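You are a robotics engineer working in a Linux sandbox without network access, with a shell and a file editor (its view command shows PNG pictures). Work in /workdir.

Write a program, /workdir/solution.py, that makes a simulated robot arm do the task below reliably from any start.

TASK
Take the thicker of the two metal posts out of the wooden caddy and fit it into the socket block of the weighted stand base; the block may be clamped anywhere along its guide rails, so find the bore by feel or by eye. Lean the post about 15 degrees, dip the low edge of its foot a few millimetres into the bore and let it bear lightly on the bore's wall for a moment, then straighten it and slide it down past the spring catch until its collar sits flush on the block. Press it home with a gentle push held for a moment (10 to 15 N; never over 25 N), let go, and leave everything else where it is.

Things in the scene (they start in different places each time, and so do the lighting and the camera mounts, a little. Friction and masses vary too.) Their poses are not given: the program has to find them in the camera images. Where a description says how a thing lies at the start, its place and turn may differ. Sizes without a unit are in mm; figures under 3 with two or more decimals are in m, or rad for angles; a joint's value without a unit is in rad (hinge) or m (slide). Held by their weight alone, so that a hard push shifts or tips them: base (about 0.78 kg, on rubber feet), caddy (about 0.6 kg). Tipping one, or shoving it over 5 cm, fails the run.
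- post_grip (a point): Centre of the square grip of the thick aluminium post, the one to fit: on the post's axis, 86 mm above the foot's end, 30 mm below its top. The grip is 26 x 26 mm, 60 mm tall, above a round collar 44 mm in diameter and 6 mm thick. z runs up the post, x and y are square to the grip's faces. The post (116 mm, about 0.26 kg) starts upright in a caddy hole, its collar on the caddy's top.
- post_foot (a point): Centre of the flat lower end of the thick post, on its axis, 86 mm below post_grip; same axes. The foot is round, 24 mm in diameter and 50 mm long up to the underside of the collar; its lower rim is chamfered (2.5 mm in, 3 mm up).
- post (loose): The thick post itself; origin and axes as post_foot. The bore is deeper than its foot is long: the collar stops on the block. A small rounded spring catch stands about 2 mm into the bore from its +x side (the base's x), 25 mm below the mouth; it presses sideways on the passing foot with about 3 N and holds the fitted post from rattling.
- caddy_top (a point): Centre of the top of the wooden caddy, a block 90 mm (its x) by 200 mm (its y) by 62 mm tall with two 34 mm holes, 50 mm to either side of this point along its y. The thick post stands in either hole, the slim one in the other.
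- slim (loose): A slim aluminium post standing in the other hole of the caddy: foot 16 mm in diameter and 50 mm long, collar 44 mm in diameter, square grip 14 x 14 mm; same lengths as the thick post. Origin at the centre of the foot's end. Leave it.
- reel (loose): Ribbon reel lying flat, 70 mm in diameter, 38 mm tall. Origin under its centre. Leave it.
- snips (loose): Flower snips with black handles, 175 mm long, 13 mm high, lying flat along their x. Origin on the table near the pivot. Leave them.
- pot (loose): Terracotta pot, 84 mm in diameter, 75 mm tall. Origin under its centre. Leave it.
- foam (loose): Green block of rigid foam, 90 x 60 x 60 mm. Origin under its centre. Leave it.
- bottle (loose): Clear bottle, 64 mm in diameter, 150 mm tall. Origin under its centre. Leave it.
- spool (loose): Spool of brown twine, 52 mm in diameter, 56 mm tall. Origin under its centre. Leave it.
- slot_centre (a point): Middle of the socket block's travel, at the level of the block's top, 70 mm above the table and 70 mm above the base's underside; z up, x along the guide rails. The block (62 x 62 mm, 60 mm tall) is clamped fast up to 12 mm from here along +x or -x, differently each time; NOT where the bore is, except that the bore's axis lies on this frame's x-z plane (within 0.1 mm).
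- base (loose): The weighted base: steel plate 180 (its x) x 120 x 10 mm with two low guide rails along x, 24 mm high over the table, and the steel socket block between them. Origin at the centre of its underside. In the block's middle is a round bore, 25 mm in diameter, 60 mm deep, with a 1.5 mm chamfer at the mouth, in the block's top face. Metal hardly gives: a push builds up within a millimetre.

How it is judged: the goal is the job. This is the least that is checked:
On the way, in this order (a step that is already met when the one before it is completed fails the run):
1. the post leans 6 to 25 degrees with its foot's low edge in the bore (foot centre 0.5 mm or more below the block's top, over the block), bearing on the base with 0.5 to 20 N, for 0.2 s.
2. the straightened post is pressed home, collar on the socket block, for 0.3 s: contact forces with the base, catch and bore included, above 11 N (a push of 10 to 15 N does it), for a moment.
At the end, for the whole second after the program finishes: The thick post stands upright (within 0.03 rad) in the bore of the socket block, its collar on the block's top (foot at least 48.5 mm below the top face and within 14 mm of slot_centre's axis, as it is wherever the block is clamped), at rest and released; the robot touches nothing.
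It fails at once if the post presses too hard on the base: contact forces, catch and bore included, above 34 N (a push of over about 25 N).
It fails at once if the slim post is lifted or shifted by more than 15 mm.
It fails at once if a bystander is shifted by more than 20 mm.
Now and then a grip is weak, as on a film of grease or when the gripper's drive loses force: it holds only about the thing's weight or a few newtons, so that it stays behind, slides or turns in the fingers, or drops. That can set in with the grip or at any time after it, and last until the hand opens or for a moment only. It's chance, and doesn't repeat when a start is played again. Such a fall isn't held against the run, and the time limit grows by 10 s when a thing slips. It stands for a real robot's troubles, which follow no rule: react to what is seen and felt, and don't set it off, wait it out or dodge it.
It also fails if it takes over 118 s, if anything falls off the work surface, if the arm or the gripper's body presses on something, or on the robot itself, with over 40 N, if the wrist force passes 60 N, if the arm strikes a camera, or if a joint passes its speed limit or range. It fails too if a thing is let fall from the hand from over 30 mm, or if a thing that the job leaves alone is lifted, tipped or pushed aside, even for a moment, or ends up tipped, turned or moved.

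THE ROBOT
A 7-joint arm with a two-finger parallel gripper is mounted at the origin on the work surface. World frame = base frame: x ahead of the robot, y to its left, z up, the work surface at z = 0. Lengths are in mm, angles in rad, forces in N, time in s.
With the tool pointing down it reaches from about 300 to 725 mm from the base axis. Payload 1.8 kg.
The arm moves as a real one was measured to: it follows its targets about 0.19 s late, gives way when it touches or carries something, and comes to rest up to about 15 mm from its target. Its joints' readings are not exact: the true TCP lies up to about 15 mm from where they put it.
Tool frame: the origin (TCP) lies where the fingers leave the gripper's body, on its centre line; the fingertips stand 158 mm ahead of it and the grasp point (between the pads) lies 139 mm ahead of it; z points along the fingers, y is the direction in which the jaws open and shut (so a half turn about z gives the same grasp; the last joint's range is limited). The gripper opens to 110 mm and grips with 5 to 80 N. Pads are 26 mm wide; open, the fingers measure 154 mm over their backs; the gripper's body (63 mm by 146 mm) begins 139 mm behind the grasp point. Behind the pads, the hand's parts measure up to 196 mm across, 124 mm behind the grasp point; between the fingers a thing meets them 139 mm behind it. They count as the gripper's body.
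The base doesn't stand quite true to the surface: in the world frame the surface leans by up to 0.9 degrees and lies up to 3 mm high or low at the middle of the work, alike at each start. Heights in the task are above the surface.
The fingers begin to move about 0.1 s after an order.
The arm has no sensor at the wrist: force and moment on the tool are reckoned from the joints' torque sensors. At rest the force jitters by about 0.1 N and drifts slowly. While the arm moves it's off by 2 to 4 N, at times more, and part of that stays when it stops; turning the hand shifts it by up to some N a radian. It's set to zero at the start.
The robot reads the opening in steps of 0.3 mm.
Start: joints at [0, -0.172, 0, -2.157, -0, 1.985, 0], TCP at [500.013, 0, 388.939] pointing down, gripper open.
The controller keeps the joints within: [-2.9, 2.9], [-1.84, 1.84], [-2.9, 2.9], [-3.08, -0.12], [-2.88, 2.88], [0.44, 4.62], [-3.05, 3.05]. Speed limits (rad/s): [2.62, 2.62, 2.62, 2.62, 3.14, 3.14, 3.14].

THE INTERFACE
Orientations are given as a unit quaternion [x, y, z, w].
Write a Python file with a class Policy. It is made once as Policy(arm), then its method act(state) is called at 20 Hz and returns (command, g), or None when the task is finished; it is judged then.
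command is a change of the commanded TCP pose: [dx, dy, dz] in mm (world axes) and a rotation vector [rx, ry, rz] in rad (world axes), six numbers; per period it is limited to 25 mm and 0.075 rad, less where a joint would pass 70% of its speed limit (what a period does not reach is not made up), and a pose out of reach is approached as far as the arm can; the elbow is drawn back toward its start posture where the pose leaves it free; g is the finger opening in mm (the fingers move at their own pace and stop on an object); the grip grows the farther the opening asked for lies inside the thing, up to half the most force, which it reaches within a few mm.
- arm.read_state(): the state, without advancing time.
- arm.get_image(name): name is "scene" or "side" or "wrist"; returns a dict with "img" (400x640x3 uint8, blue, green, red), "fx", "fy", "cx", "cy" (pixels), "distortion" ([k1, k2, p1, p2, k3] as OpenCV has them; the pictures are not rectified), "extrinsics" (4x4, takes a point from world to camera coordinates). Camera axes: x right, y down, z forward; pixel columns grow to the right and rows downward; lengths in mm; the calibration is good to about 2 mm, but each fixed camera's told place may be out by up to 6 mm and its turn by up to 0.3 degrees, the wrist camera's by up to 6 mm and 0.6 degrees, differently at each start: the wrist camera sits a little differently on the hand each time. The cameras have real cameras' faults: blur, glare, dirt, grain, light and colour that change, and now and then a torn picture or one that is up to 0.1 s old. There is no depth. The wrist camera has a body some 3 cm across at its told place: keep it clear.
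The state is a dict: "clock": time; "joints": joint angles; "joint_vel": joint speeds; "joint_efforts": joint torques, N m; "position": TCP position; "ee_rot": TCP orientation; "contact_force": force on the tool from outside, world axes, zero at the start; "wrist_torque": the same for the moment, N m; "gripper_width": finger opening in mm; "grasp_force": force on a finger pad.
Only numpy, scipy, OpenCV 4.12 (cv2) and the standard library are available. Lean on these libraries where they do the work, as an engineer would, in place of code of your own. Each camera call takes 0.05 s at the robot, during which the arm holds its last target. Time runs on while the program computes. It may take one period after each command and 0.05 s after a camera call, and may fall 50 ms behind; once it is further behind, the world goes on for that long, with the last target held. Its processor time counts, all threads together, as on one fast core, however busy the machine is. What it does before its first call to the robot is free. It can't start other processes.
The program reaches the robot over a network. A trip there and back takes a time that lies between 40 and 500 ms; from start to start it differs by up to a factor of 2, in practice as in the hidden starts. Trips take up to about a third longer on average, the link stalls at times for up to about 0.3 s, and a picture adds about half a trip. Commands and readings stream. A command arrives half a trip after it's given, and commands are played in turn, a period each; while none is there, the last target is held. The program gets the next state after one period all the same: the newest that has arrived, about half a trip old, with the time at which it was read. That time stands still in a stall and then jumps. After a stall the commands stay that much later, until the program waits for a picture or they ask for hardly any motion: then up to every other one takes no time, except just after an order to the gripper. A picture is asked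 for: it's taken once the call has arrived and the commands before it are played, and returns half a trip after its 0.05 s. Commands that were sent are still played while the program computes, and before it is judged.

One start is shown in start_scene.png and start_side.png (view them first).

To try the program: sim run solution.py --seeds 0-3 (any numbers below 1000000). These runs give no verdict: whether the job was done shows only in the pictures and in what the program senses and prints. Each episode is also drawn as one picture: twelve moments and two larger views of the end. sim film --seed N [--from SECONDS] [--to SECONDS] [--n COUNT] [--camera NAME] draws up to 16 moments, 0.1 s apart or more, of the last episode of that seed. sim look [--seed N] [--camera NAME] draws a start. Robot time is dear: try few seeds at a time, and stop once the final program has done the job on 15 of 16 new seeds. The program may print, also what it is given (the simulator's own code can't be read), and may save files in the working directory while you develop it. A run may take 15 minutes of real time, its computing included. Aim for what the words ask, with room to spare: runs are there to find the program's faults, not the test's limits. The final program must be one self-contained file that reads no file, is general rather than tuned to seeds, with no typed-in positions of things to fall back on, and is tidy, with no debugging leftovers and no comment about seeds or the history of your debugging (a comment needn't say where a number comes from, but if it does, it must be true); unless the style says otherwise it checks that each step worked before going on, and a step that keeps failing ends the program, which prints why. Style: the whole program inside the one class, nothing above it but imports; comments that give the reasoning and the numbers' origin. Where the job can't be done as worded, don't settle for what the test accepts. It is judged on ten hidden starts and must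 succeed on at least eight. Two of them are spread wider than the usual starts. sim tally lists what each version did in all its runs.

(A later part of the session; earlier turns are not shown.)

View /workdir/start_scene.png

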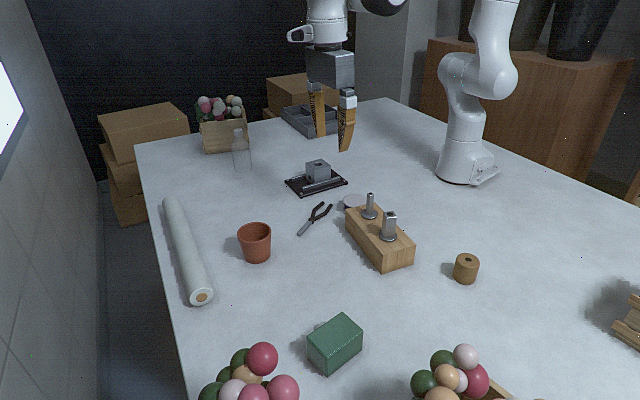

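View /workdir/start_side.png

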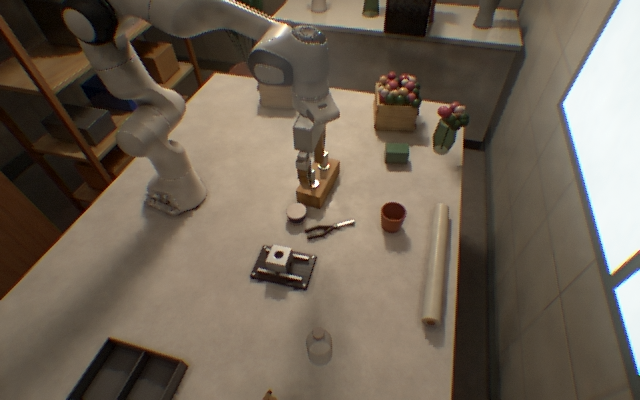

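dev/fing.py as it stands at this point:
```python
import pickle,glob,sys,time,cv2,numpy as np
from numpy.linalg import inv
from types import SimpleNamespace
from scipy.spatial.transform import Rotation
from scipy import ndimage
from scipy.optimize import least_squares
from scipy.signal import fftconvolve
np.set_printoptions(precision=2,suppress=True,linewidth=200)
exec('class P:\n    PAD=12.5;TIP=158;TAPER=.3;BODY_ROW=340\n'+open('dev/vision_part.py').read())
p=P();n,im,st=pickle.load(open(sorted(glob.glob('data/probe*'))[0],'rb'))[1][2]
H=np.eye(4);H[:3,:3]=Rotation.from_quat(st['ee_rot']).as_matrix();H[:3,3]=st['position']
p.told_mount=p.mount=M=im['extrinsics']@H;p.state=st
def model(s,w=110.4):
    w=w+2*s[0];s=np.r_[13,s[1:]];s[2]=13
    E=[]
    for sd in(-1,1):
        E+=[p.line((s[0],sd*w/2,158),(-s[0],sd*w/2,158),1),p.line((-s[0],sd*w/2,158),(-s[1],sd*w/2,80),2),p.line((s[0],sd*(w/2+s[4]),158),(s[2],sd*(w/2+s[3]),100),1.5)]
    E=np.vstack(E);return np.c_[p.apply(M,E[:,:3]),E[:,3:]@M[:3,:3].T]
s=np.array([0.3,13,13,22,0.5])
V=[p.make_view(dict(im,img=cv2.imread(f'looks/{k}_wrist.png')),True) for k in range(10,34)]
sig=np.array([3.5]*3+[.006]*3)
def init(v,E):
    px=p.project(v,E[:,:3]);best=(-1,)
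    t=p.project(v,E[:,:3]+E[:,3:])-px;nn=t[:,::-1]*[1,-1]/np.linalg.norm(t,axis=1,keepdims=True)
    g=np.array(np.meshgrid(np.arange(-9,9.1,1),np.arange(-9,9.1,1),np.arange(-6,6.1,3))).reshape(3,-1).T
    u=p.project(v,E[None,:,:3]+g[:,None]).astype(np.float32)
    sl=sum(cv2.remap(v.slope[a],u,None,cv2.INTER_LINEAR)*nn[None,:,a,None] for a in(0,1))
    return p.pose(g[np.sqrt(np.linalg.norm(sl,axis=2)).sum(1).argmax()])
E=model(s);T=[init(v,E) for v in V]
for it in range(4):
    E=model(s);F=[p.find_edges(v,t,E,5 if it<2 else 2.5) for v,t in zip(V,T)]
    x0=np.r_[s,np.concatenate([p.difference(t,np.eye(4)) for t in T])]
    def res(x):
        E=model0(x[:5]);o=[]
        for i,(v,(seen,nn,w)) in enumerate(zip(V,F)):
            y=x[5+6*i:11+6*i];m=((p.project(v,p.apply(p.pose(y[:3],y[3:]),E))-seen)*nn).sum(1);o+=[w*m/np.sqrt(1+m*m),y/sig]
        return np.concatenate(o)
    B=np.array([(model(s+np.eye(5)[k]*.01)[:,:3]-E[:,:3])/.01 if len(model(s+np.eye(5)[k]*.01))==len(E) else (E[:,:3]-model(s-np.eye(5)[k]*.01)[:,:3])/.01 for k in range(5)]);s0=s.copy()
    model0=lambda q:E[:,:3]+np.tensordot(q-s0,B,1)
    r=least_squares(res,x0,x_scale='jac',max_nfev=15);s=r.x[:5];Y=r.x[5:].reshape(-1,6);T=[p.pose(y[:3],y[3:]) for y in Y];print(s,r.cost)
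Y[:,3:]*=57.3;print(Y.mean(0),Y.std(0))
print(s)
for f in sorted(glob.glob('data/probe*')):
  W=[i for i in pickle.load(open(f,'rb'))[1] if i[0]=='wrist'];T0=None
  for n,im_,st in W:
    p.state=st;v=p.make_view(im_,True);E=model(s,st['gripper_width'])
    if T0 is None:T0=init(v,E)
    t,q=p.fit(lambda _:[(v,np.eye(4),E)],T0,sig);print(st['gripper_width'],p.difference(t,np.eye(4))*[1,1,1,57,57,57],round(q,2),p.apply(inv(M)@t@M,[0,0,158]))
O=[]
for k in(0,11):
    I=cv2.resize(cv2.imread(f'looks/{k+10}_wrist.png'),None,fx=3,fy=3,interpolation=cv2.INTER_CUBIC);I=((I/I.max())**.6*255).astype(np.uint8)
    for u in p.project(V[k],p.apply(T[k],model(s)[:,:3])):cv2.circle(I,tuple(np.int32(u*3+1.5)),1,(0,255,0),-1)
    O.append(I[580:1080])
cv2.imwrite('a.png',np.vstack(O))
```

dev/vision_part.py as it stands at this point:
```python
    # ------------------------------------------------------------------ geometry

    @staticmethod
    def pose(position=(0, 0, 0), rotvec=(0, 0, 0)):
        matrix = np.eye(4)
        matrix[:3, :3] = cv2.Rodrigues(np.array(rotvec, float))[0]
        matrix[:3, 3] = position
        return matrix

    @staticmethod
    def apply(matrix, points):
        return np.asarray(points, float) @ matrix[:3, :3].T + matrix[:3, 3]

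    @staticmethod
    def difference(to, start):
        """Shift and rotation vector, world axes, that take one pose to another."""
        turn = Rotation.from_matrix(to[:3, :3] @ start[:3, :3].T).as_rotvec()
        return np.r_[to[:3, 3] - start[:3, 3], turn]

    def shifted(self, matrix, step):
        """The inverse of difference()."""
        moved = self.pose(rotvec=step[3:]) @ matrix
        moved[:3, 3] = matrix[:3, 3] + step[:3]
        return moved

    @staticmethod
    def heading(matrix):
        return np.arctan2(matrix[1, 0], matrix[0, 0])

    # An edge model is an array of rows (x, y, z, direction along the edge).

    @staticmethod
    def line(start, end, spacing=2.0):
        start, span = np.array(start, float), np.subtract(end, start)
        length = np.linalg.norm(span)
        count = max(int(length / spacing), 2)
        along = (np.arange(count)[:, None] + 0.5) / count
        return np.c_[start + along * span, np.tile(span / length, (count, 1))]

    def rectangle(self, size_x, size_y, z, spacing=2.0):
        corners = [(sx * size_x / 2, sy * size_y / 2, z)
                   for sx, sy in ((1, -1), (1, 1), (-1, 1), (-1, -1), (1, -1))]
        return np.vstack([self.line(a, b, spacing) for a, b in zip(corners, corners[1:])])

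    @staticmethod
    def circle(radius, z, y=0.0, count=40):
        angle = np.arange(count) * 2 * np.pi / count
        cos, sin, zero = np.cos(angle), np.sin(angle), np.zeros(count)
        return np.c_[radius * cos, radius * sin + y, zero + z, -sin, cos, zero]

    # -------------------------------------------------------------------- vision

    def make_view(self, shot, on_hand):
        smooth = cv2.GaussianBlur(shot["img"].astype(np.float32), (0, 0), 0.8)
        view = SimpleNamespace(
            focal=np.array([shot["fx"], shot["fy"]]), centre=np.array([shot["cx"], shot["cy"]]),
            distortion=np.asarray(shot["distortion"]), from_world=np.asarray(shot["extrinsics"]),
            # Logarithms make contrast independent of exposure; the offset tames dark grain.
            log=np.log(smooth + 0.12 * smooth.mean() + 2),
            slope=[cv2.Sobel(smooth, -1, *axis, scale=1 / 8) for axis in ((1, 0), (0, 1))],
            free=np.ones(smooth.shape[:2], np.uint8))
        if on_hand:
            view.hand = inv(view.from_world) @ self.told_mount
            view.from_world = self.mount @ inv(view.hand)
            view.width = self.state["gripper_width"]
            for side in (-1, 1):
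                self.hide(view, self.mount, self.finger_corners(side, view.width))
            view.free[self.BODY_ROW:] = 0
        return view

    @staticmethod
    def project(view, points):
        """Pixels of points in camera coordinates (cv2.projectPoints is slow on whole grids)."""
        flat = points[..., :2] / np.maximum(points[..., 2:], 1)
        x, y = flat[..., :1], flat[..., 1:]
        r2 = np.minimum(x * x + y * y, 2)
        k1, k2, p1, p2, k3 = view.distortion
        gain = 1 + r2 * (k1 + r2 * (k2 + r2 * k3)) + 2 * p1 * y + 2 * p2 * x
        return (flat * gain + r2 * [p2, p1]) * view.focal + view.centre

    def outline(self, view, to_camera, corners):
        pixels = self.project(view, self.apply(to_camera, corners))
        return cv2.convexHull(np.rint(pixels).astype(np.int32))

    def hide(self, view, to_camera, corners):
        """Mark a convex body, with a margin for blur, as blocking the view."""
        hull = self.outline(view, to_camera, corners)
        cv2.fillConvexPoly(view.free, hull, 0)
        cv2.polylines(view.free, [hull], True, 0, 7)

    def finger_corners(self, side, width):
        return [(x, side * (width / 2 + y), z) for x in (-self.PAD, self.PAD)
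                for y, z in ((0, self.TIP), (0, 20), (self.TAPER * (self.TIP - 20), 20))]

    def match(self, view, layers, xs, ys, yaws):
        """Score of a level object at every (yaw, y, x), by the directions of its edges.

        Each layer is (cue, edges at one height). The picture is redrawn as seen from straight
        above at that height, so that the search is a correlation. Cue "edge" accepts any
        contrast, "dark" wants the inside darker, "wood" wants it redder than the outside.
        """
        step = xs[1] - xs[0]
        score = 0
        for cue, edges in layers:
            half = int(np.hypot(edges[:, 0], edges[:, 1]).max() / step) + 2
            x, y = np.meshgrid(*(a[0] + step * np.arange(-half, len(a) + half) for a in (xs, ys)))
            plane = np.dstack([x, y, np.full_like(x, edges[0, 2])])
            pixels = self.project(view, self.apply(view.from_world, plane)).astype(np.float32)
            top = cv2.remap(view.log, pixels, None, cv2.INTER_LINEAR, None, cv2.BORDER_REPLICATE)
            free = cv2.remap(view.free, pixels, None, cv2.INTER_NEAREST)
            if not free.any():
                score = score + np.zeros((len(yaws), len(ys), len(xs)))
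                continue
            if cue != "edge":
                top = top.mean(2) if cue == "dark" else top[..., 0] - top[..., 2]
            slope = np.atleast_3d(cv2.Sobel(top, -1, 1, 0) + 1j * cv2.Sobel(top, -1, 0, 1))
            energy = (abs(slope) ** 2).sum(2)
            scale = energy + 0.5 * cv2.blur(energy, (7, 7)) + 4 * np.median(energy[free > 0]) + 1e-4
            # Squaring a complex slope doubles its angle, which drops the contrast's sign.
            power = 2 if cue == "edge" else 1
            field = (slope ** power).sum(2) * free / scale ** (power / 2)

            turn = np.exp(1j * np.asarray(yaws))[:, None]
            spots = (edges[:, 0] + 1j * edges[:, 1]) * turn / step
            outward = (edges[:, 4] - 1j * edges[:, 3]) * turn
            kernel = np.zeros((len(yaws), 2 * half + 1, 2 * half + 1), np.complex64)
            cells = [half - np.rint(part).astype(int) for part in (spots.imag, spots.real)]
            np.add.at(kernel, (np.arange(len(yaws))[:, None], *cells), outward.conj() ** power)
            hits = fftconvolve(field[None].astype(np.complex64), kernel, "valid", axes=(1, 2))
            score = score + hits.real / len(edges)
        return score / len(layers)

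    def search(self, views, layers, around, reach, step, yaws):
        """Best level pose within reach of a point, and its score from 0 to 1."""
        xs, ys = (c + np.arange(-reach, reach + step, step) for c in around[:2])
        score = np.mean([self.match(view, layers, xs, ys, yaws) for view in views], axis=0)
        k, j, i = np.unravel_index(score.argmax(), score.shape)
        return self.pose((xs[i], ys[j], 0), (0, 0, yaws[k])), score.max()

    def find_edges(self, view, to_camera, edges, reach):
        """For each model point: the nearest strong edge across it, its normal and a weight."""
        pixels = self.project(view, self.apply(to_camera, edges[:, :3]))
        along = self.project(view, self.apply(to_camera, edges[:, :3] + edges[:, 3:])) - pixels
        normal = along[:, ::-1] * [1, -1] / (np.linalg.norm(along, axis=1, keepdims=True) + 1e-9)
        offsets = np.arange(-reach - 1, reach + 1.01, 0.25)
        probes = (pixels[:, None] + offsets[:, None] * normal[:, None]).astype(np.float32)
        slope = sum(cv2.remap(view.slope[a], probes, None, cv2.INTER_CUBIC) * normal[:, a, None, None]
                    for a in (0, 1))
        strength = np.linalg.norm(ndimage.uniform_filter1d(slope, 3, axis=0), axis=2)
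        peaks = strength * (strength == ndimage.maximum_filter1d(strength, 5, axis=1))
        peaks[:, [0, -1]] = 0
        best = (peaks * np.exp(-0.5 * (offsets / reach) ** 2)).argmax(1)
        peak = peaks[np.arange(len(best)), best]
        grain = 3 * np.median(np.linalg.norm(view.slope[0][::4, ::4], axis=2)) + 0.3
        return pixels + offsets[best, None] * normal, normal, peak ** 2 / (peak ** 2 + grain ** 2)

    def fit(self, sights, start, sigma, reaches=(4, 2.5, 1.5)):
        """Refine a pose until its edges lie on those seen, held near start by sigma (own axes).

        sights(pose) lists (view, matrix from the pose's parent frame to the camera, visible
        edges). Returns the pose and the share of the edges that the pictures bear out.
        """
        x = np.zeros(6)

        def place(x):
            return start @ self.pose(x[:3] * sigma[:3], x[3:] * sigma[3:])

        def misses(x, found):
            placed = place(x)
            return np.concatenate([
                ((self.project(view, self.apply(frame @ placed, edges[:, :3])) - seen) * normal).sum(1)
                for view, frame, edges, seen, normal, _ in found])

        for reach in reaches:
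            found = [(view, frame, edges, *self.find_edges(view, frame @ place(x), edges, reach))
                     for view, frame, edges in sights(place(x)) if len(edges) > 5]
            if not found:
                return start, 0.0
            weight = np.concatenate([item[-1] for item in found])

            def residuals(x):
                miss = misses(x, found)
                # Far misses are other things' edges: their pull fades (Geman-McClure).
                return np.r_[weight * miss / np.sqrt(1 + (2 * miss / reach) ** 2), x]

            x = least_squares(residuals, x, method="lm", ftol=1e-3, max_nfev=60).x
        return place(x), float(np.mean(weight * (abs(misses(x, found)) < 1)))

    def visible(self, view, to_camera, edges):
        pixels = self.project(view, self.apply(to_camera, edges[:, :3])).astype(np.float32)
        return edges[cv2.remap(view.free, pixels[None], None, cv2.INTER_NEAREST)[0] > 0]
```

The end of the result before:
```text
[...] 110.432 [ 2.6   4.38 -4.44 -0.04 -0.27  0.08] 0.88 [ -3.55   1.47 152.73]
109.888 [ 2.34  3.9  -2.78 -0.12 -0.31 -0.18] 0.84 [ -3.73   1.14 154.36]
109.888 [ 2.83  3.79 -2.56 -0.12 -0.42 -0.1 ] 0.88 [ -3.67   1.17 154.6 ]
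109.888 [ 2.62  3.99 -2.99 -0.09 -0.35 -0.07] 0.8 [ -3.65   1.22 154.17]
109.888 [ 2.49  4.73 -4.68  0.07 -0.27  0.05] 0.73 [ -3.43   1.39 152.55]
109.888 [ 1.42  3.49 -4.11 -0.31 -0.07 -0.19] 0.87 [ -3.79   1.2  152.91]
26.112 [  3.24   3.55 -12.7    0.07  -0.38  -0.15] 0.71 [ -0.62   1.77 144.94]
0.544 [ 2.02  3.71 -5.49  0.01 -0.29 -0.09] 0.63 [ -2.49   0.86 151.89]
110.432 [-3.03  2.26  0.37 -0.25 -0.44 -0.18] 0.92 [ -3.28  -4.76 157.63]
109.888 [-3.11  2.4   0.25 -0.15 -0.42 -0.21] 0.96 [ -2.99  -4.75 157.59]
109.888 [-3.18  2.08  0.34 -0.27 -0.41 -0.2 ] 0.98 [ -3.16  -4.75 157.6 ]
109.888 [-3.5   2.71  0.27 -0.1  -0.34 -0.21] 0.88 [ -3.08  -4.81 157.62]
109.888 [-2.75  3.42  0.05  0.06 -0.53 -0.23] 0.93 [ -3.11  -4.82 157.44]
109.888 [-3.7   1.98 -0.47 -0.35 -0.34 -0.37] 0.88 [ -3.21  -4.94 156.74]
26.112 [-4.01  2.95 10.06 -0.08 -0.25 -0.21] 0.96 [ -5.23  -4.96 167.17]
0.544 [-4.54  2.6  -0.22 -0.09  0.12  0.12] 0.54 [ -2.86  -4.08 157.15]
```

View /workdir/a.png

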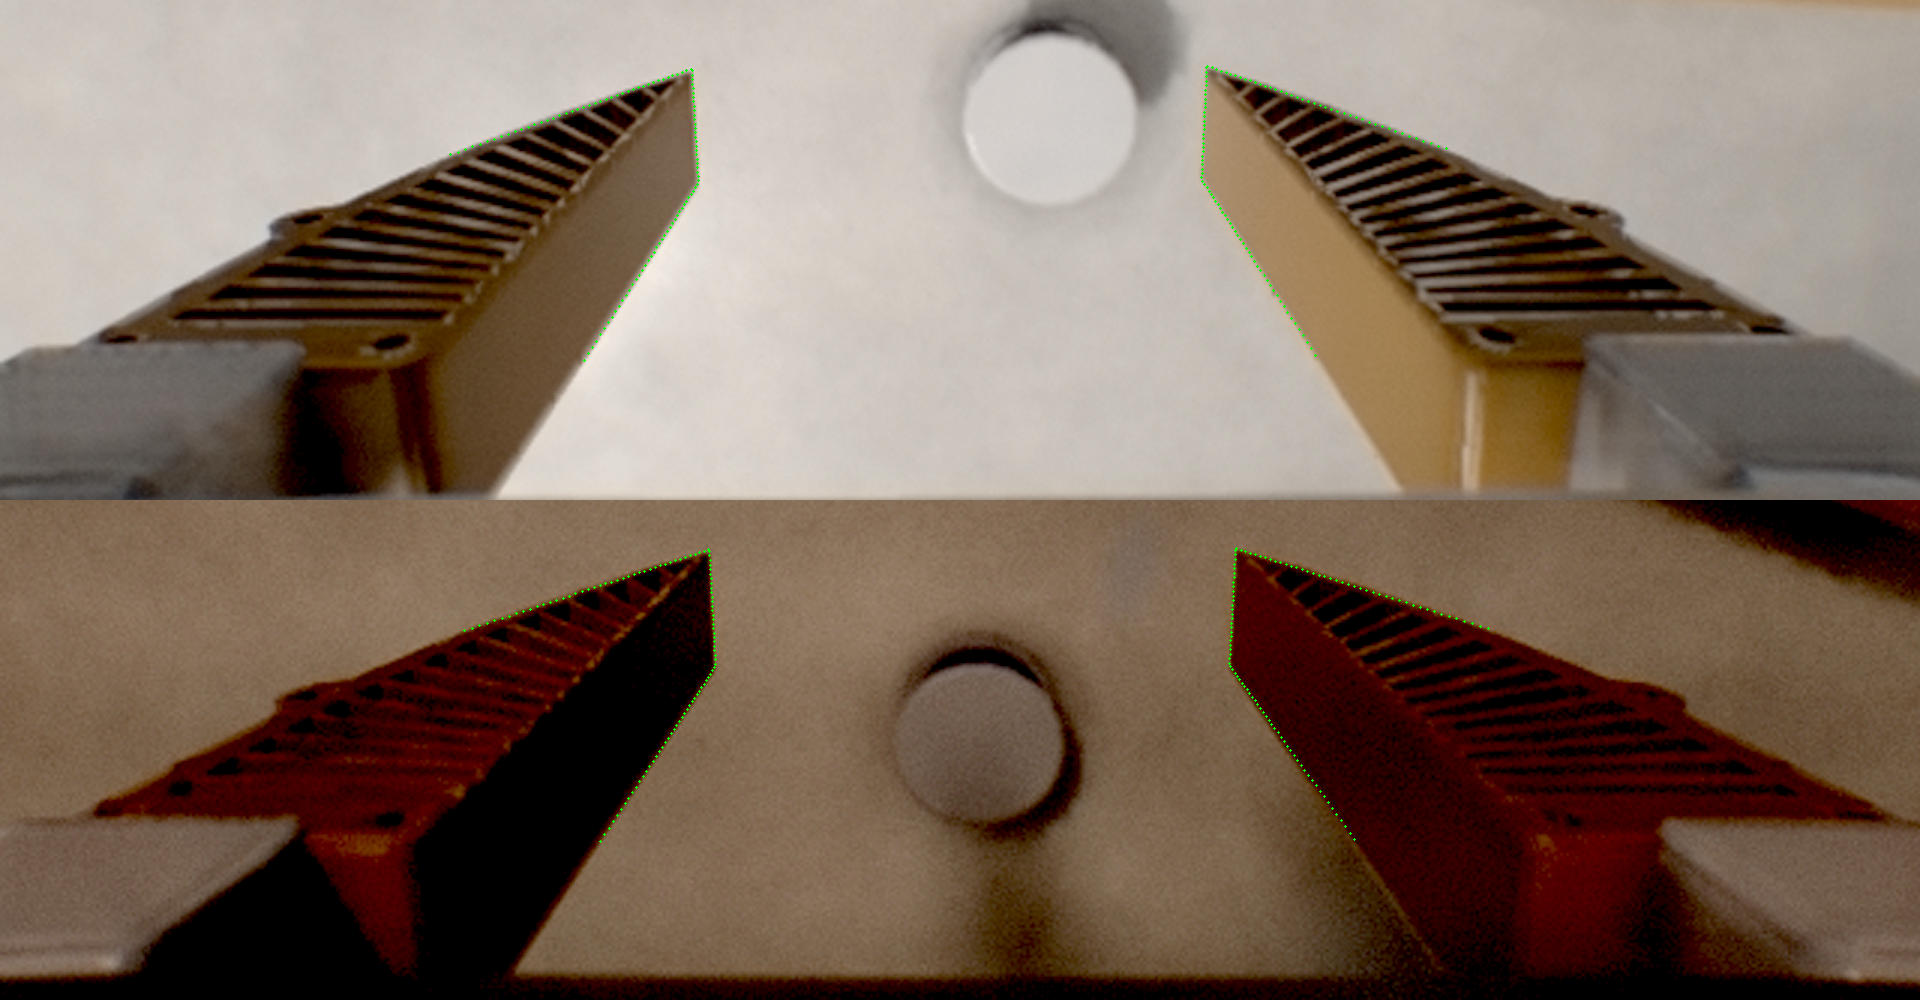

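```bash
cd /workdir; cat > dev/head_part.py <<'E'
from types import SimpleNamespace

import cv2
import numpy as np
from numpy.linalg import inv, norm
from scipy import ndimage
from scipy.optimize import least_squares
from scipy.signal import fftconvolve
from scipy.spatial.transform import Rotation


class Policy:
    """Fits the thick post into the socket block."""

    PERIOD = 0.05
    TIP, PAD, GRASP_POINT = 158.0, 13.0, 139.0
    TAPER = 0.47
    BODY_ROW = 335
    GRIP, TOP, COLLAR, FOOT = 26.0, 30.0, -30.0, -86.0
    FOOT_LENGTH = 50.0
    WEIGHT = 2.55
    CADDY_TOP, BLOCK_TOP = 62.0, 70.0
    TIP_CLEARANCE = 6.0
    OPEN, SHUT = 60.0, 14.0
    CARRY_HEIGHT = 160.0
    LEAN = np.radians(15)
    DIP = 3.5
    BEARING, PRESS = 2.5, 12.5

    LINKS = ((0, 0.333, 0), (0, 0, -1), (0, 0.316, 1), (0.0825, 0, 1),
             (-0.0825, 0.384, -1), (0, 0, 1), (0.088, 0, 1))
    JOINT_SPRING = np.array([40, 30, 50, 25, 35, 25, 10.0])
    TOOL_SPRING = np.array([400, 400, 400, 15, 15, 15.0])
    FRICTION = np.array([0.7, 1.2, 0.6, 1.1, 0.9, 0.7, 0.4])
    DITHER = 1.2 * FRICTION * [1, 1, 1, 1, -1, -1, 0.7]
    LAG = 12
    METRES = np.array([1e-3, 1e-3, 1e-3, 1, 1, 1])

    def __init__(self, arm):
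        self.arm = arm
        self.steps = None
        self.opening = 110.0
        self.tick = 0
        self.trim = np.zeros(6)
        self.push = np.zeros(3)
        self.held = None
        self.tracking = True
        self.still = False
        self.wrenches = []
        self.block_views = []

    def act(self, state):
        self.read(state)
        if self.steps is None:
            self.goal, self.sent = self.hand.copy(), self.hand.copy()
            self.goals = [self.goal]
            self.steps = self.job()
        try:
            next(self.steps)
        except StopIteration:
            return None
        except RuntimeError as reason:
            print(f"Stopped: {reason}")
            return None
        return self.command(), self.opening

    def read(self, state):
        self.state = state
        self.hand = self.pose(state["position"], Rotation.from_quat(state["ee_rot"]).as_rotvec())
        force = np.asarray(state["contact_force"])
        moment = state["wrist_torque"] - np.cross(self.hand[:3, 2] * self.GRASP_POINT / 1000, force)
        self.wrenches.append(np.r_[force, moment])

    def note(self, *a):
        pass

E
cat > dev/task_part.py <<'E'
    # ------------------------------------------------------------------- the job

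    def job(self):
        yield from self.survey()
        post = yield from self.find_post()
        yield from self.pick(post)
        yield from self.carry()
        yield from self.dip()
        yield from self.slide_home()
        yield from self.press()
        yield from self.let_go()

    def survey(self):
        first = self.arm.get_image("wrist")
        self.told_mount = self.mount = first["extrinsics"] @ self.hand
        yield from self.move(self.downward((430, 0, 520), 0), speed=220)
        yield from self.rest()
        shots = [first, self.arm.get_image("wrist")]
        self.calibrate([self.make_view(shot, True) for shot in shots])
        views = [self.make_view(shots[1], True)]
        views += [self.make_view(self.arm.get_image(name), False) for name in ("scene", "side")]
        self.caddy = self.locate(views, self.caddy_layers())
        self.base = self.locate(views, [("dark", self.rectangle(180, 120, 8))])

    def calibrate(self, views):
        half = views[0].width / 2 + 0.4
        edges = []
        for side in (-1, 1):
            front, back = (self.PAD, side * half, self.TIP), (-self.PAD, side * half, self.TIP)
            edges += [self.line(front, back, 1), self.line(back, (-self.PAD, side * half, 80)),
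                      self.line(front, (self.PAD, side * (half + 58 * self.TAPER), self.TIP - 58), 1.5)]
        edges = np.vstack(edges)
        edges = np.c_[self.apply(self.told_mount, edges[:, :3]), edges[:, 3:] @ self.told_mount[:3, :3].T]
        shifts = [self.pose((x, y, z)) for x in range(-9, 10) for y in range(-9, 10) for z in (-5, 0, 5)]
        rough = shifts[sum(self.scan(view, np.array(shifts), edges) for view in views).argmax()]
        fix, support = self.fit(lambda _: [(view, np.eye(4), edges) for view in views],
                                rough, np.array([4, 4, 4, 0.006, 0.006, 0.006]))
        self.note('mount', self.difference(fix, np.eye(4)), support)
        if support < 0.3:
            raise RuntimeError("the fingers are not where the wrist camera should see them")
        self.mount = fix @ self.told_mount

    def caddy_layers(self):
        top = self.rectangle(90, 200, self.CADDY_TOP)
        collars = np.vstack([self.circle(22, self.CADDY_TOP + 6, y) for y in (-50, 50)])
        return [("wood", top), ("edge", top), ("metal", collars)]

    def locate(self, views, layers):
        xs, ys = np.arange(240, 780, 4.0), np.arange(-520, 520, 4.0)
        yaws = np.radians(np.arange(0, 180, 6))
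        score = sum(ndimage.maximum_filter(self.match(view, layers, xs, ys, yaws), (1, 3, 3))
                    for view in views) / len(views)
        distance = np.hypot(*np.meshgrid(xs, ys))
        score[:, (distance < 280) | (distance > 780)] = 0
        k, j, i = np.unravel_index(score.argmax(), score.shape)
        self.note('locate', xs[i], ys[j], np.degrees(yaws[k]), score.max(),
                  score[:, np.hypot(*np.meshgrid(xs - xs[i], ys - ys[j])) > 80].max())
        return self.pose((xs[i], ys[j], 0), (0, 0, yaws[k]))

    def post_layers(self, side):
        top = self.CADDY_TOP + 66
        return [("dark", self.circle(0.3 * side, top)), ("edge", self.rectangle(side, side, top, 1)),
                ("edge", self.circle(22, top - 60))]

    def post_sight(self, view, frame, post):
        to_camera = frame @ post
        half = self.GRIP / 2
        grip = [(x, y, z) for x in (-half, half) for y in (-half, half) for z in (self.COLLAR, self.TOP)]
        free = view.bare.copy()
        top = np.vstack([self.circle(7.8, self.TOP), self.rectangle(self.GRIP, self.GRIP, self.TOP)])
        top = self.visible(view, free, to_camera, top)
        self.hide(view, free, to_camera, grip)
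        collar = self.visible(view, free, to_camera, self.circle(22, self.COLLAR, count=90))
        return view, frame, np.vstack([top, collar])

    def fit_standing_post(self, views, guess):
        post, support = self.fit(lambda p: [self.post_sight(v, v.from_world, p) for v in views],
                                 guess, np.array([5, 5, 8, 0.012, 0.012, 0.1]))
        self.note('post', post[:3, 3], np.degrees(post[:2, 2]), np.degrees(self.heading(post)), support)
        return post, support

    def facing(self, thing, symmetry):
        radial = np.arctan2(thing[1, 3], thing[0, 3])
        return radial + (self.heading(thing) - radial + symmetry / 2) % symmetry - symmetry / 2

    def find_post(self):
        self.opening = self.OPEN + 40
        spot = self.downward(self.caddy[:3, 3] + [0, 0, 370], self.facing(self.caddy, np.pi))
        yield from self.move(spot @ self.pose((-75, 0, 0)), speed=250)
        view = yield from self.look()
        yaws = self.heading(self.caddy) + np.radians(np.arange(-10, 11, 1.0))
        self.caddy, score = self.search([view], self.caddy_layers(), self.caddy[:3, 3], 40, 1.5, yaws)
        self.note('caddy', self.caddy[:3, 3], np.degrees(self.heading(self.caddy)), score)
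        holes = [self.apply(self.caddy, (0, y, self.CADDY_TOP)) for y in (-50, 50)]
        yaws = np.radians(np.arange(0, 90, 5))
        thick, slim = ([self.search([view], self.post_layers(side), hole, 12, 0.6, yaws) for hole in holes]
                       for side in (self.GRIP, 14))
        self.note('thick/slim', [t[1] for t in thick], [t[1] for t in slim])
        which = int(thick[1][1] + slim[0][1] > thick[0][1] + slim[1][1])
        self.hole = holes[which]
        self.post_views = [view]
        post, _ = self.fit_standing_post([view], thick[which][0] @ self.pose((0, 0, self.CADDY_TOP + 36)))
        return post

    def grasp_pose(self, post, above=0.0):
        height = self.COLLAR + self.TIP_CLEARANCE + self.TIP + above
        return self.downward(post[:3, 3] + [0, 0, height], self.facing(post, np.pi / 2))

    def pick(self, post):
        self.opening = self.OPEN
        yield from self.move(self.grasp_pose(post, 75), speed=120)
        yield from self.settle(2.0)
        self.post_views.append((yield from self.look()))
        post, _ = self.fit_standing_post(self.post_views, post)
        yield from self.move(self.grasp_pose(post, 55), speed=80)
        yield from self.move(self.grasp_pose(post), speed=70)
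        yield from self.settle(1.5)
        self.post_views.append((yield from self.look()))
        post, _ = self.fit_standing_post(self.post_views, post)
        yield from self.move(self.grasp_pose(post), speed=30)
        yield from self.settle(1.2)
        self.opening = self.SHUT
        self.tracking = False
        yield from self.wait(1.3)
        view = yield from self.look()
        self.note('grip', self.state['gripper_width'], self.state['grasp_force'])
        seen = inv(view.hand) @ post
        up = seen[:3, 2]
        self.held = self.pose((seen[0, 3], 0, seen[2, 3]), (0, -np.arctan2(up[0], -up[2]), 0)) @ self.pose(rotvec=(np.pi, 0, 0))
        self.note('held prior', self.held[:3, 3], np.degrees(self.held[:2, 2]), seen[:3, 3], np.degrees(seen[:2, 2]))
        self.fit_held(view)
        self.tracking = True
        yield from self.move(self.shifted(self.goal, [0, 0, 30, 0, 0, 0]), speed=60)
        self.fit_held((yield from self.look()))

    def fit_held(self, view):
        held, support = self.fit(lambda p: [self.post_sight(view, self.mount, p)], self.held,
                                 np.array([2, 1, 2, 0.006, 0.012, 0.02]))
        self.note('held', held[:3, 3], np.degrees(held[:2, 2]), 'foot', self.apply(held, (0, 0, self.FOOT)), support)
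        if not hasattr(self, 'fixed'):
            self.held = held
            self.fixed = True
        corners = np.vstack([self.circle(22, z)[:, :3] for z in (self.COLLAR, self.COLLAR - 6)] + [self.circle(18, self.TOP)[:, :3]])
        self.hide(view, view.free, self.mount @ held, corners)

    def foot(self):
        return self.apply(self.hand @ self.held, (0, 0, self.FOOT))

    def at_bore(self, forward=0.0, side=0.0, up=0.0, lean=0.0):
        post = self.bore @ self.pose((forward, side, up), (-lean, 0, 0)) @ self.pose((0, 0, -self.FOOT))
        return post @ inv(self.held)

    def fit_block(self, view):
        self.block_views.append(view)
        edges = np.vstack([self.rectangle(62, 62, 0), self.circle(13.2, -0.7)])
        self.block, support = self.fit(
            lambda b: [(v, v.from_world, self.visible(v, v.free, v.from_world @ b, edges)) for v in self.block_views],
            self.pose(self.block[:3, 3], (0, 0, self.heading(self.block))), np.array([5, 5, 8, 0.01, 0.01, 0.05]))
        self.note('block', self.block[:3, 3], np.degrees(self.block[:2, 2]), np.degrees(self.heading(self.block)), support)
        self.bore[:3, 3] = self.block[:3, 3]

    def carry(self):
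        rise = self.CARRY_HEIGHT - self.foot()[2]
        yield from self.move(self.shifted(self.goal, [0, 0, rise, 0, 0, 0]), speed=130)
        x, y = self.base[:2, 3]
        self.bore = self.pose((x, y, self.BLOCK_TOP), (0, 0, np.arctan2(y, x)))
        yield from self.move(self.at_bore(forward=-70, up=self.CARRY_HEIGHT - self.BLOCK_TOP), speed=220)
        view = yield from self.look()
        self.fit_held(view)
        layers = [("dark", self.circle(13.2, self.BLOCK_TOP)), ("edge", self.rectangle(62, 62, self.BLOCK_TOP, 1))]
        yaws = self.heading(self.base) + np.radians(np.arange(-12, 13, 2))
        block, score = self.search([view], layers, self.base[:3, 3], 45, 0.8, yaws)
        self.note('block search', block[:3, 3], score)
        self.block = block @ self.pose((0, 0, self.BLOCK_TOP))
        self.fit_block(view)
        for target in (dict(forward=-38, up=20), dict(forward=-38, up=20, lean=self.LEAN)):
            yield from self.move(self.at_bore(**target), speed=100)
            view = yield from self.look()
            self.fit_held(view)
            self.fit_block(view)

    def felt(self, seconds=0.2):
        return np.mean(self.wrenches[-round(seconds / self.PERIOD):], axis=0) - self.unloaded

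    def foot_in_bore(self):
        return self.apply(inv(self.bore), self.foot())

    def dip(self):
        yield from self.move(self.at_bore(side=-1, up=8, lean=self.LEAN), speed=50)
        yield from self.settle(0.8)
        view = yield from self.look()
        self.fit_held(view)
        yield from self.wait(0.8)
        self.unloaded = np.mean(self.wrenches[-40:], axis=0)
        self.note('hover', self.foot_in_bore(), self.unloaded)
        yield from self.move(self.at_bore(side=-1, up=-self.DIP, lean=self.LEAN), speed=10)
        self.tracking = False
        yield from self.wait(0.7)
        self.note('dipped', self.foot_in_bore(), self.felt())
        for share in np.linspace(0, 1, 8):
            self.push = share * self.bore[:3, :3] @ [0, self.BEARING, -1.0]
            yield
        yield from self.wait(1.4)
        self.note('bearing', self.foot_in_bore(), self.felt(0.4))
        self.fit_held((yield from self.look()))

    def slide_home(self):
        self.push = np.array([0, 0, -1.0])
        yield from self.move(self.at_bore(up=-7), speed=25)
        yield from self.wait(0.6)
        self.note('straight', self.foot_in_bore(), self.felt())
        yield from self.move(self.at_bore(up=-self.FOOT_LENGTH), speed=18)
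        yield from self.wait(0.6)
        self.note('slid', self.foot_in_bore(), self.felt())

    def press(self):
        for push in np.linspace(1, self.PRESS + self.WEIGHT - 1, 25):
            self.push = np.array([0, 0, -push])
            yield
        yield from self.wait(1.0)
        self.note('pressed', self.foot_in_bore(), self.felt(), self.felt()[2] - self.WEIGHT)
        self.fit_held((yield from self.look()))
        self.note('pressed', self.foot_in_bore(), self.felt(), self.felt()[2] - self.WEIGHT)
        for push in np.linspace(self.PRESS + self.WEIGHT, self.WEIGHT, 15):
            self.push = np.array([0, 0, -push])
            yield
        yield from self.wait(0.3)

    def let_go(self):
        post = self.hand @ self.held
        self.opening = self.OPEN
        self.push, self.held = np.zeros(3), None
        yield from self.wait(1.0)
        self.tracking = True
        self.note('released', self.felt())
        yield from self.move(self.shifted(self.goal, [0, 0, 85, 0, 0, 0]), speed=90)
        view = yield from self.look()
        self.fit_standing_post([view], post)

    # -------------------------------------------------------------------- motion

    def downward(self, position, yaw):
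        return self.pose(position, (0, 0, yaw)) @ self.pose(rotvec=(np.pi, 0, 0))

    def wait(self, seconds):
        for _ in range(round(seconds / self.PERIOD)):
            yield

    def working_point(self):
        return np.array([0, 0, self.GRASP_POINT]) if self.held is None else self.apply(self.held, (0, 0, self.FOOT))

    def move(self, target, speed):
        tip = self.pose(self.working_point())
        start = self.goal @ tip
        step = self.difference(target @ tip, start)
        length = max(norm(step[:3]), 220 * norm(step[3:]))
        count = int(length / speed / self.PERIOD) + 6
        for share in (1 - np.cos(np.linspace(0, np.pi, count + 1)[1:])) / 2:
            self.goal = self.shifted(start, step * share) @ inv(tip)
            yield

    def settle(self, tolerance, patience=3.0):
        tip = self.working_point()
        errors = []
        for _ in range(round(patience / self.PERIOD)):
            errors.append(self.apply(self.goal, tip) - self.apply(self.hand, tip))
            if len(errors) > self.LAG and norm(errors[-4:], axis=1).mean() < tolerance:
                break
            yield
        self.note('settle', len(errors) * .05, errors[-1])

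    def rest(self):
        yield from self.wait(0.2)
        self.still = True
        yield from self.wait(0.35)
        self.still = False

    def look(self):
        yield from self.rest()
        shot = self.arm.get_image("wrist")
        self.read(self.arm.read_state())
        return self.make_view(shot, True)

    def jacobian(self):
        frame, axes, origins = np.eye(4), [], []
        for (length, offset, twist), angle in zip(self.LINKS, self.state["joints"]):
            frame = (frame @ self.pose((length, 0, 0), (twist * np.pi / 2, 0, 0))
                     @ self.pose((0, 0, offset), (0, 0, angle)))
            axes.append(frame[:3, 2])
            origins.append(frame[:3, 3])
        return np.vstack([np.cross(axes, self.hand[:3, 3] / 1000 - origins).T, np.transpose(axes)])

    def command(self):
        self.tick += 1
        self.goals.append(self.goal)
        before, due, after = (self.goals[max(len(self.goals) - 1 - self.LAG + k, 0)] for k in (-4, 0, 4))
        error = np.zeros(6)
        if self.tracking:
            error = self.difference(due, self.hand)
            error *= min(1, 4 / (norm(error[:3]) + 1e-9))
            error /= 1 + (norm(after[:3, 3] - before[:3, 3]) / 6) ** 2
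            if not self.still:
                self.trim = np.clip(self.trim + 0.5 * self.PERIOD * error, *np.outer([-1, 1], [10] * 3 + [0.03] * 3))

        jacobian = self.jacobian()
        velocity = self.difference(self.goal, self.goals[-2]) * self.METRES / self.PERIOD
        torque = 0.7 * self.FRICTION * np.tanh(np.linalg.pinv(jacobian) @ velocity / 0.03)
        if not self.still:
            torque += self.DITHER * (1 if self.tick % 4 < 2 else -1)
        if self.held is not None:
            for point, force in (((0, 0, -20), [0, 0, self.WEIGHT]), ((0, 0, self.FOOT), self.push)):
                lever = self.hand[:3, :3] @ self.apply(self.held, point) / 1000
                torque += jacobian.T @ np.r_[force, np.cross(lever, force)]
        spring = np.diag(self.JOINT_SPRING) + jacobian.T * self.TOOL_SPRING @ jacobian
        offset = jacobian @ np.linalg.solve(spring, torque) / self.METRES + self.trim + 0.5 * error

        step = self.difference(self.shifted(self.goal, offset), self.sent)
        step /= max(1, norm(step[:3]) / 24.9, norm(step[3:]) / 0.0745)
        self.sent = self.shifted(self.sent, step)
        return step

E
python3 - <<'E'
s=open('dev/vision_part.py').read()
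s=s.replace("self.hide(view, self.mount, self.finger","self.hide(view, view.free, self.mount, self.finger").replace("""            view.free[self.BODY_ROW:] = 0
""","""            view.free[self.BODY_ROW:] = 0
            view.bare = view.free.copy()
""")
a=s.index("    def outline(");b=s.index("    def finger_corners")
s=s[:a]+'''    def hide(self, view, free, to_camera, corners):
        """Strike a convex body, with a margin for blur, from a mask of free pixels."""
        pixels = self.project(view, self.apply(to_camera, corners))
        hull = cv2.convexHull(np.rint(pixels).astype(np.int32))
        cv2.fillConvexPoly(free, hull, 0)
        cv2.polylines(free, [hull], True, 0, 5)

'''+s[b:]
s=s.replace("def visible(self, view, to_camera","def visible(self, view, free, to_camera").replace("cv2.remap(view.free, pixels[None]","cv2.remap(free, pixels[None]")
s=s.replace('''top = top.mean(2) if cue == "dark" else top[..., 0] - top[..., 2]''','''top = top @ np.float32({"dark": (0.4, 0.4, 0.4), "wood": (1, 0, -1), "metal": (-1, 0, 1)}[cue])''')
s=s.replace("    def find_edges(",'''    def scan(self, view, to_cameras, edges):
        """Score of each of many poses: how much edge there is under the model, and along it."""
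        def pixels(points):
            return self.project(view, points @ to_cameras[:, :3, :3].mT + to_cameras[:, None, :3, 3])

        spots = pixels(edges[:, :3])
        along = pixels(edges[:, :3] + edges[:, 3:]) - spots
        along /= norm(along, axis=2, keepdims=True) + 1e-9
        gx, gy = (cv2.remap(s, spots.astype(np.float32), None, cv2.INTER_LINEAR) for s in view.slope)
        across = ((gx * along[..., 1:] - gy * along[..., :1]) ** 2).sum(2)
        total = (gx * gx + gy * gy).sum(2)
        return ((2 * across - total) / (total + view.grain ** 2)).mean(1)

    def find_edges(''')
s=s.replace("""        grain = 3 * np.median(np.linalg.norm(view.slope[0][::4, ::4], axis=2)) + 0.3
""","").replace("(peak ** 2 + grain ** 2)","(peak ** 2 + view.grain ** 2)")
s=s.replace("        if on_hand:\n","        view.grain = 3 * np.median(norm(view.slope[0][::4, ::4], axis=2)) + 0.3\n        if on_hand:\n").replace("np.linalg.norm","norm")
open('dev/vision_part.py','w').write(s)
E
cat > dev/wrap.py <<'E'


import pickle as _pk, time as _t
_Base=Policy
class _Arm:
    def __init__(s,a,p): s.a=a;s.p=p
    def read_state(s): return s.a.read_state()
    def get_image(s,n):
        im=s.a.get_image(n); s.p.imgs.append((n,im,s.a.read_state(),len(s.p.log))); return im
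class Policy(_Base):
    def __init__(s,arm):
        s.log=[];s.imgs=[];s.notes=[];np.set_printoptions(precision=2,suppress=True,linewidth=200)
        super().__init__(_Arm(arm,s))
    def note(s,*a):
        l='%5.1f '%s.state['clock']+' '.join(str(np.round(x,2)) if not isinstance(x,str) else x for x in a);print(l);s.notes.append(l)
    def act(s,st):
        try: r=super().act(st)
        except Exception:
            import traceback;traceback.print_exc();r=None
        s.log.append(dict(st=dict(st),goal=s.goal,sent=s.sent,held=s.held,bore=getattr(s,'bore',np.eye(4)).copy(),push=s.push,trim=s.trim,w=s.wrenches[-1],unl=getattr(s,'unloaded',np.zeros(6)),g=s.opening))
        if r is None:
            fn=f'data/run_{int(_t.time()*1000)%10**9}.pkl';print(fn)
            _pk.dump(dict(log=s.log,imgs=s.imgs,notes=s.notes,mount=s.mount,told=s.told_mount),open(fn,'wb'))
        return r
E
cat dev/head_part.py dev/task_part.py dev/vision_part.py > dev/sol.py; cat dev/sol.py dev/wrap.py > dev/trial.py
cat > dev/t1.py <<'E'
import sys,pickle,glob,time;sys.path.insert(0,'dev')
from sol import *
np.set_printoptions(precision=2,suppress=True,linewidth=200)
Policy.note=lambda s,*a:print(*a)
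for f in sorted(glob.glob('data/[pd]*.pkl')):
    I=pickle.load(open(f,'rb'))[1];p=Policy(None);p.read(I[2][2]);p.told_mount=p.mount=I[2][1]['extrinsics']@p.hand
    t=time.time();p.calibrate([p.make_view(I[k][1],True) for k in(2,3)]);print(time.time()-t)
    V=[p.make_view(I[k][1],k==2) for k in range(3)]
    p.caddy=p.locate(V,p.caddy_layers());p.locate(V,[("dark", p.rectangle(180, 120, 8))]);print(time.time()-t)
    W=[i for i in I if i[0]=='wrist'];w=W[1] if p.caddy[1,3]<0 else W[3]
    def look():
        yield
        return p.make_view(w[1],True)
    p.look=look;p.goal=p.hand
    for _ in p.find_post():pass
    print(time.time()-t)
E
python3 dev/t1.py
```

```text
mount [-0.09 -2.06  4.49 -0.   -0.   -0.01] 0.8473707423590765
0.11965417861938477
locate 608.0 -268.0 0.0 0.39087787 0.2555943
locate 444.0 308.0 150.0 0.58296657 0.44304433
0.8114280700683594
caddy [ 611.5 -261.5    0. ] -4.0 0.695498
thick/slim [np.float32(0.21345173), np.float32(0.54012656)] [np.float32(0.53105325), np.float32(0.3655527)]
post [ 615.38 -208.9    93.71] [-0.14  1.41] 80.05202042809468 0.8678226236402861
1.000340461730957
mount [ 3.45  2.91 -0.69 -0.01 -0.01 -0.  ] 0.9004763341948697
0.10174441337585449
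locate 432.0 -100.0 29.999999999999996 0.49432096 0.30947068
locate 452.0 280.0 144.0 0.46492878 0.40839043
0.712914228439331
caddy [ 437. -107.    0.] 28.999999999999996 0.5275478
thick/slim [np.float32(0.48010835), np.float32(0.15606885)] [np.float32(0.3953918), np.float32(0.16410132)]
post [ 462.37 -148.69   98.68] [-0.94  1.26] 44.145007421430776 0.7482019663699561
0.892132043838501
mount [-2.82  2.1   0.04 -0.01 -0.01 -0.  ] 0.9372801797500484
0.09885454177856445
locate 428.0 324.0 12.000000000000002 0.28546244 0.17795451
locate 552.0 -296.0 29.999999999999996 0.63638526 0.39408395
0.728478193283081
caddy [430.  318.5   0. ] 13.999999999999998 0.4092512
thick/slim [np.float32(0.29291812), np.float32(0.45828858)] [np.float32(0.46789002), np.float32(0.29427022)]
post [417.45 367.94  94.77] [-0.53  0.69] 13.346529185279001 0.7409548202139598
0.919348955154419
```

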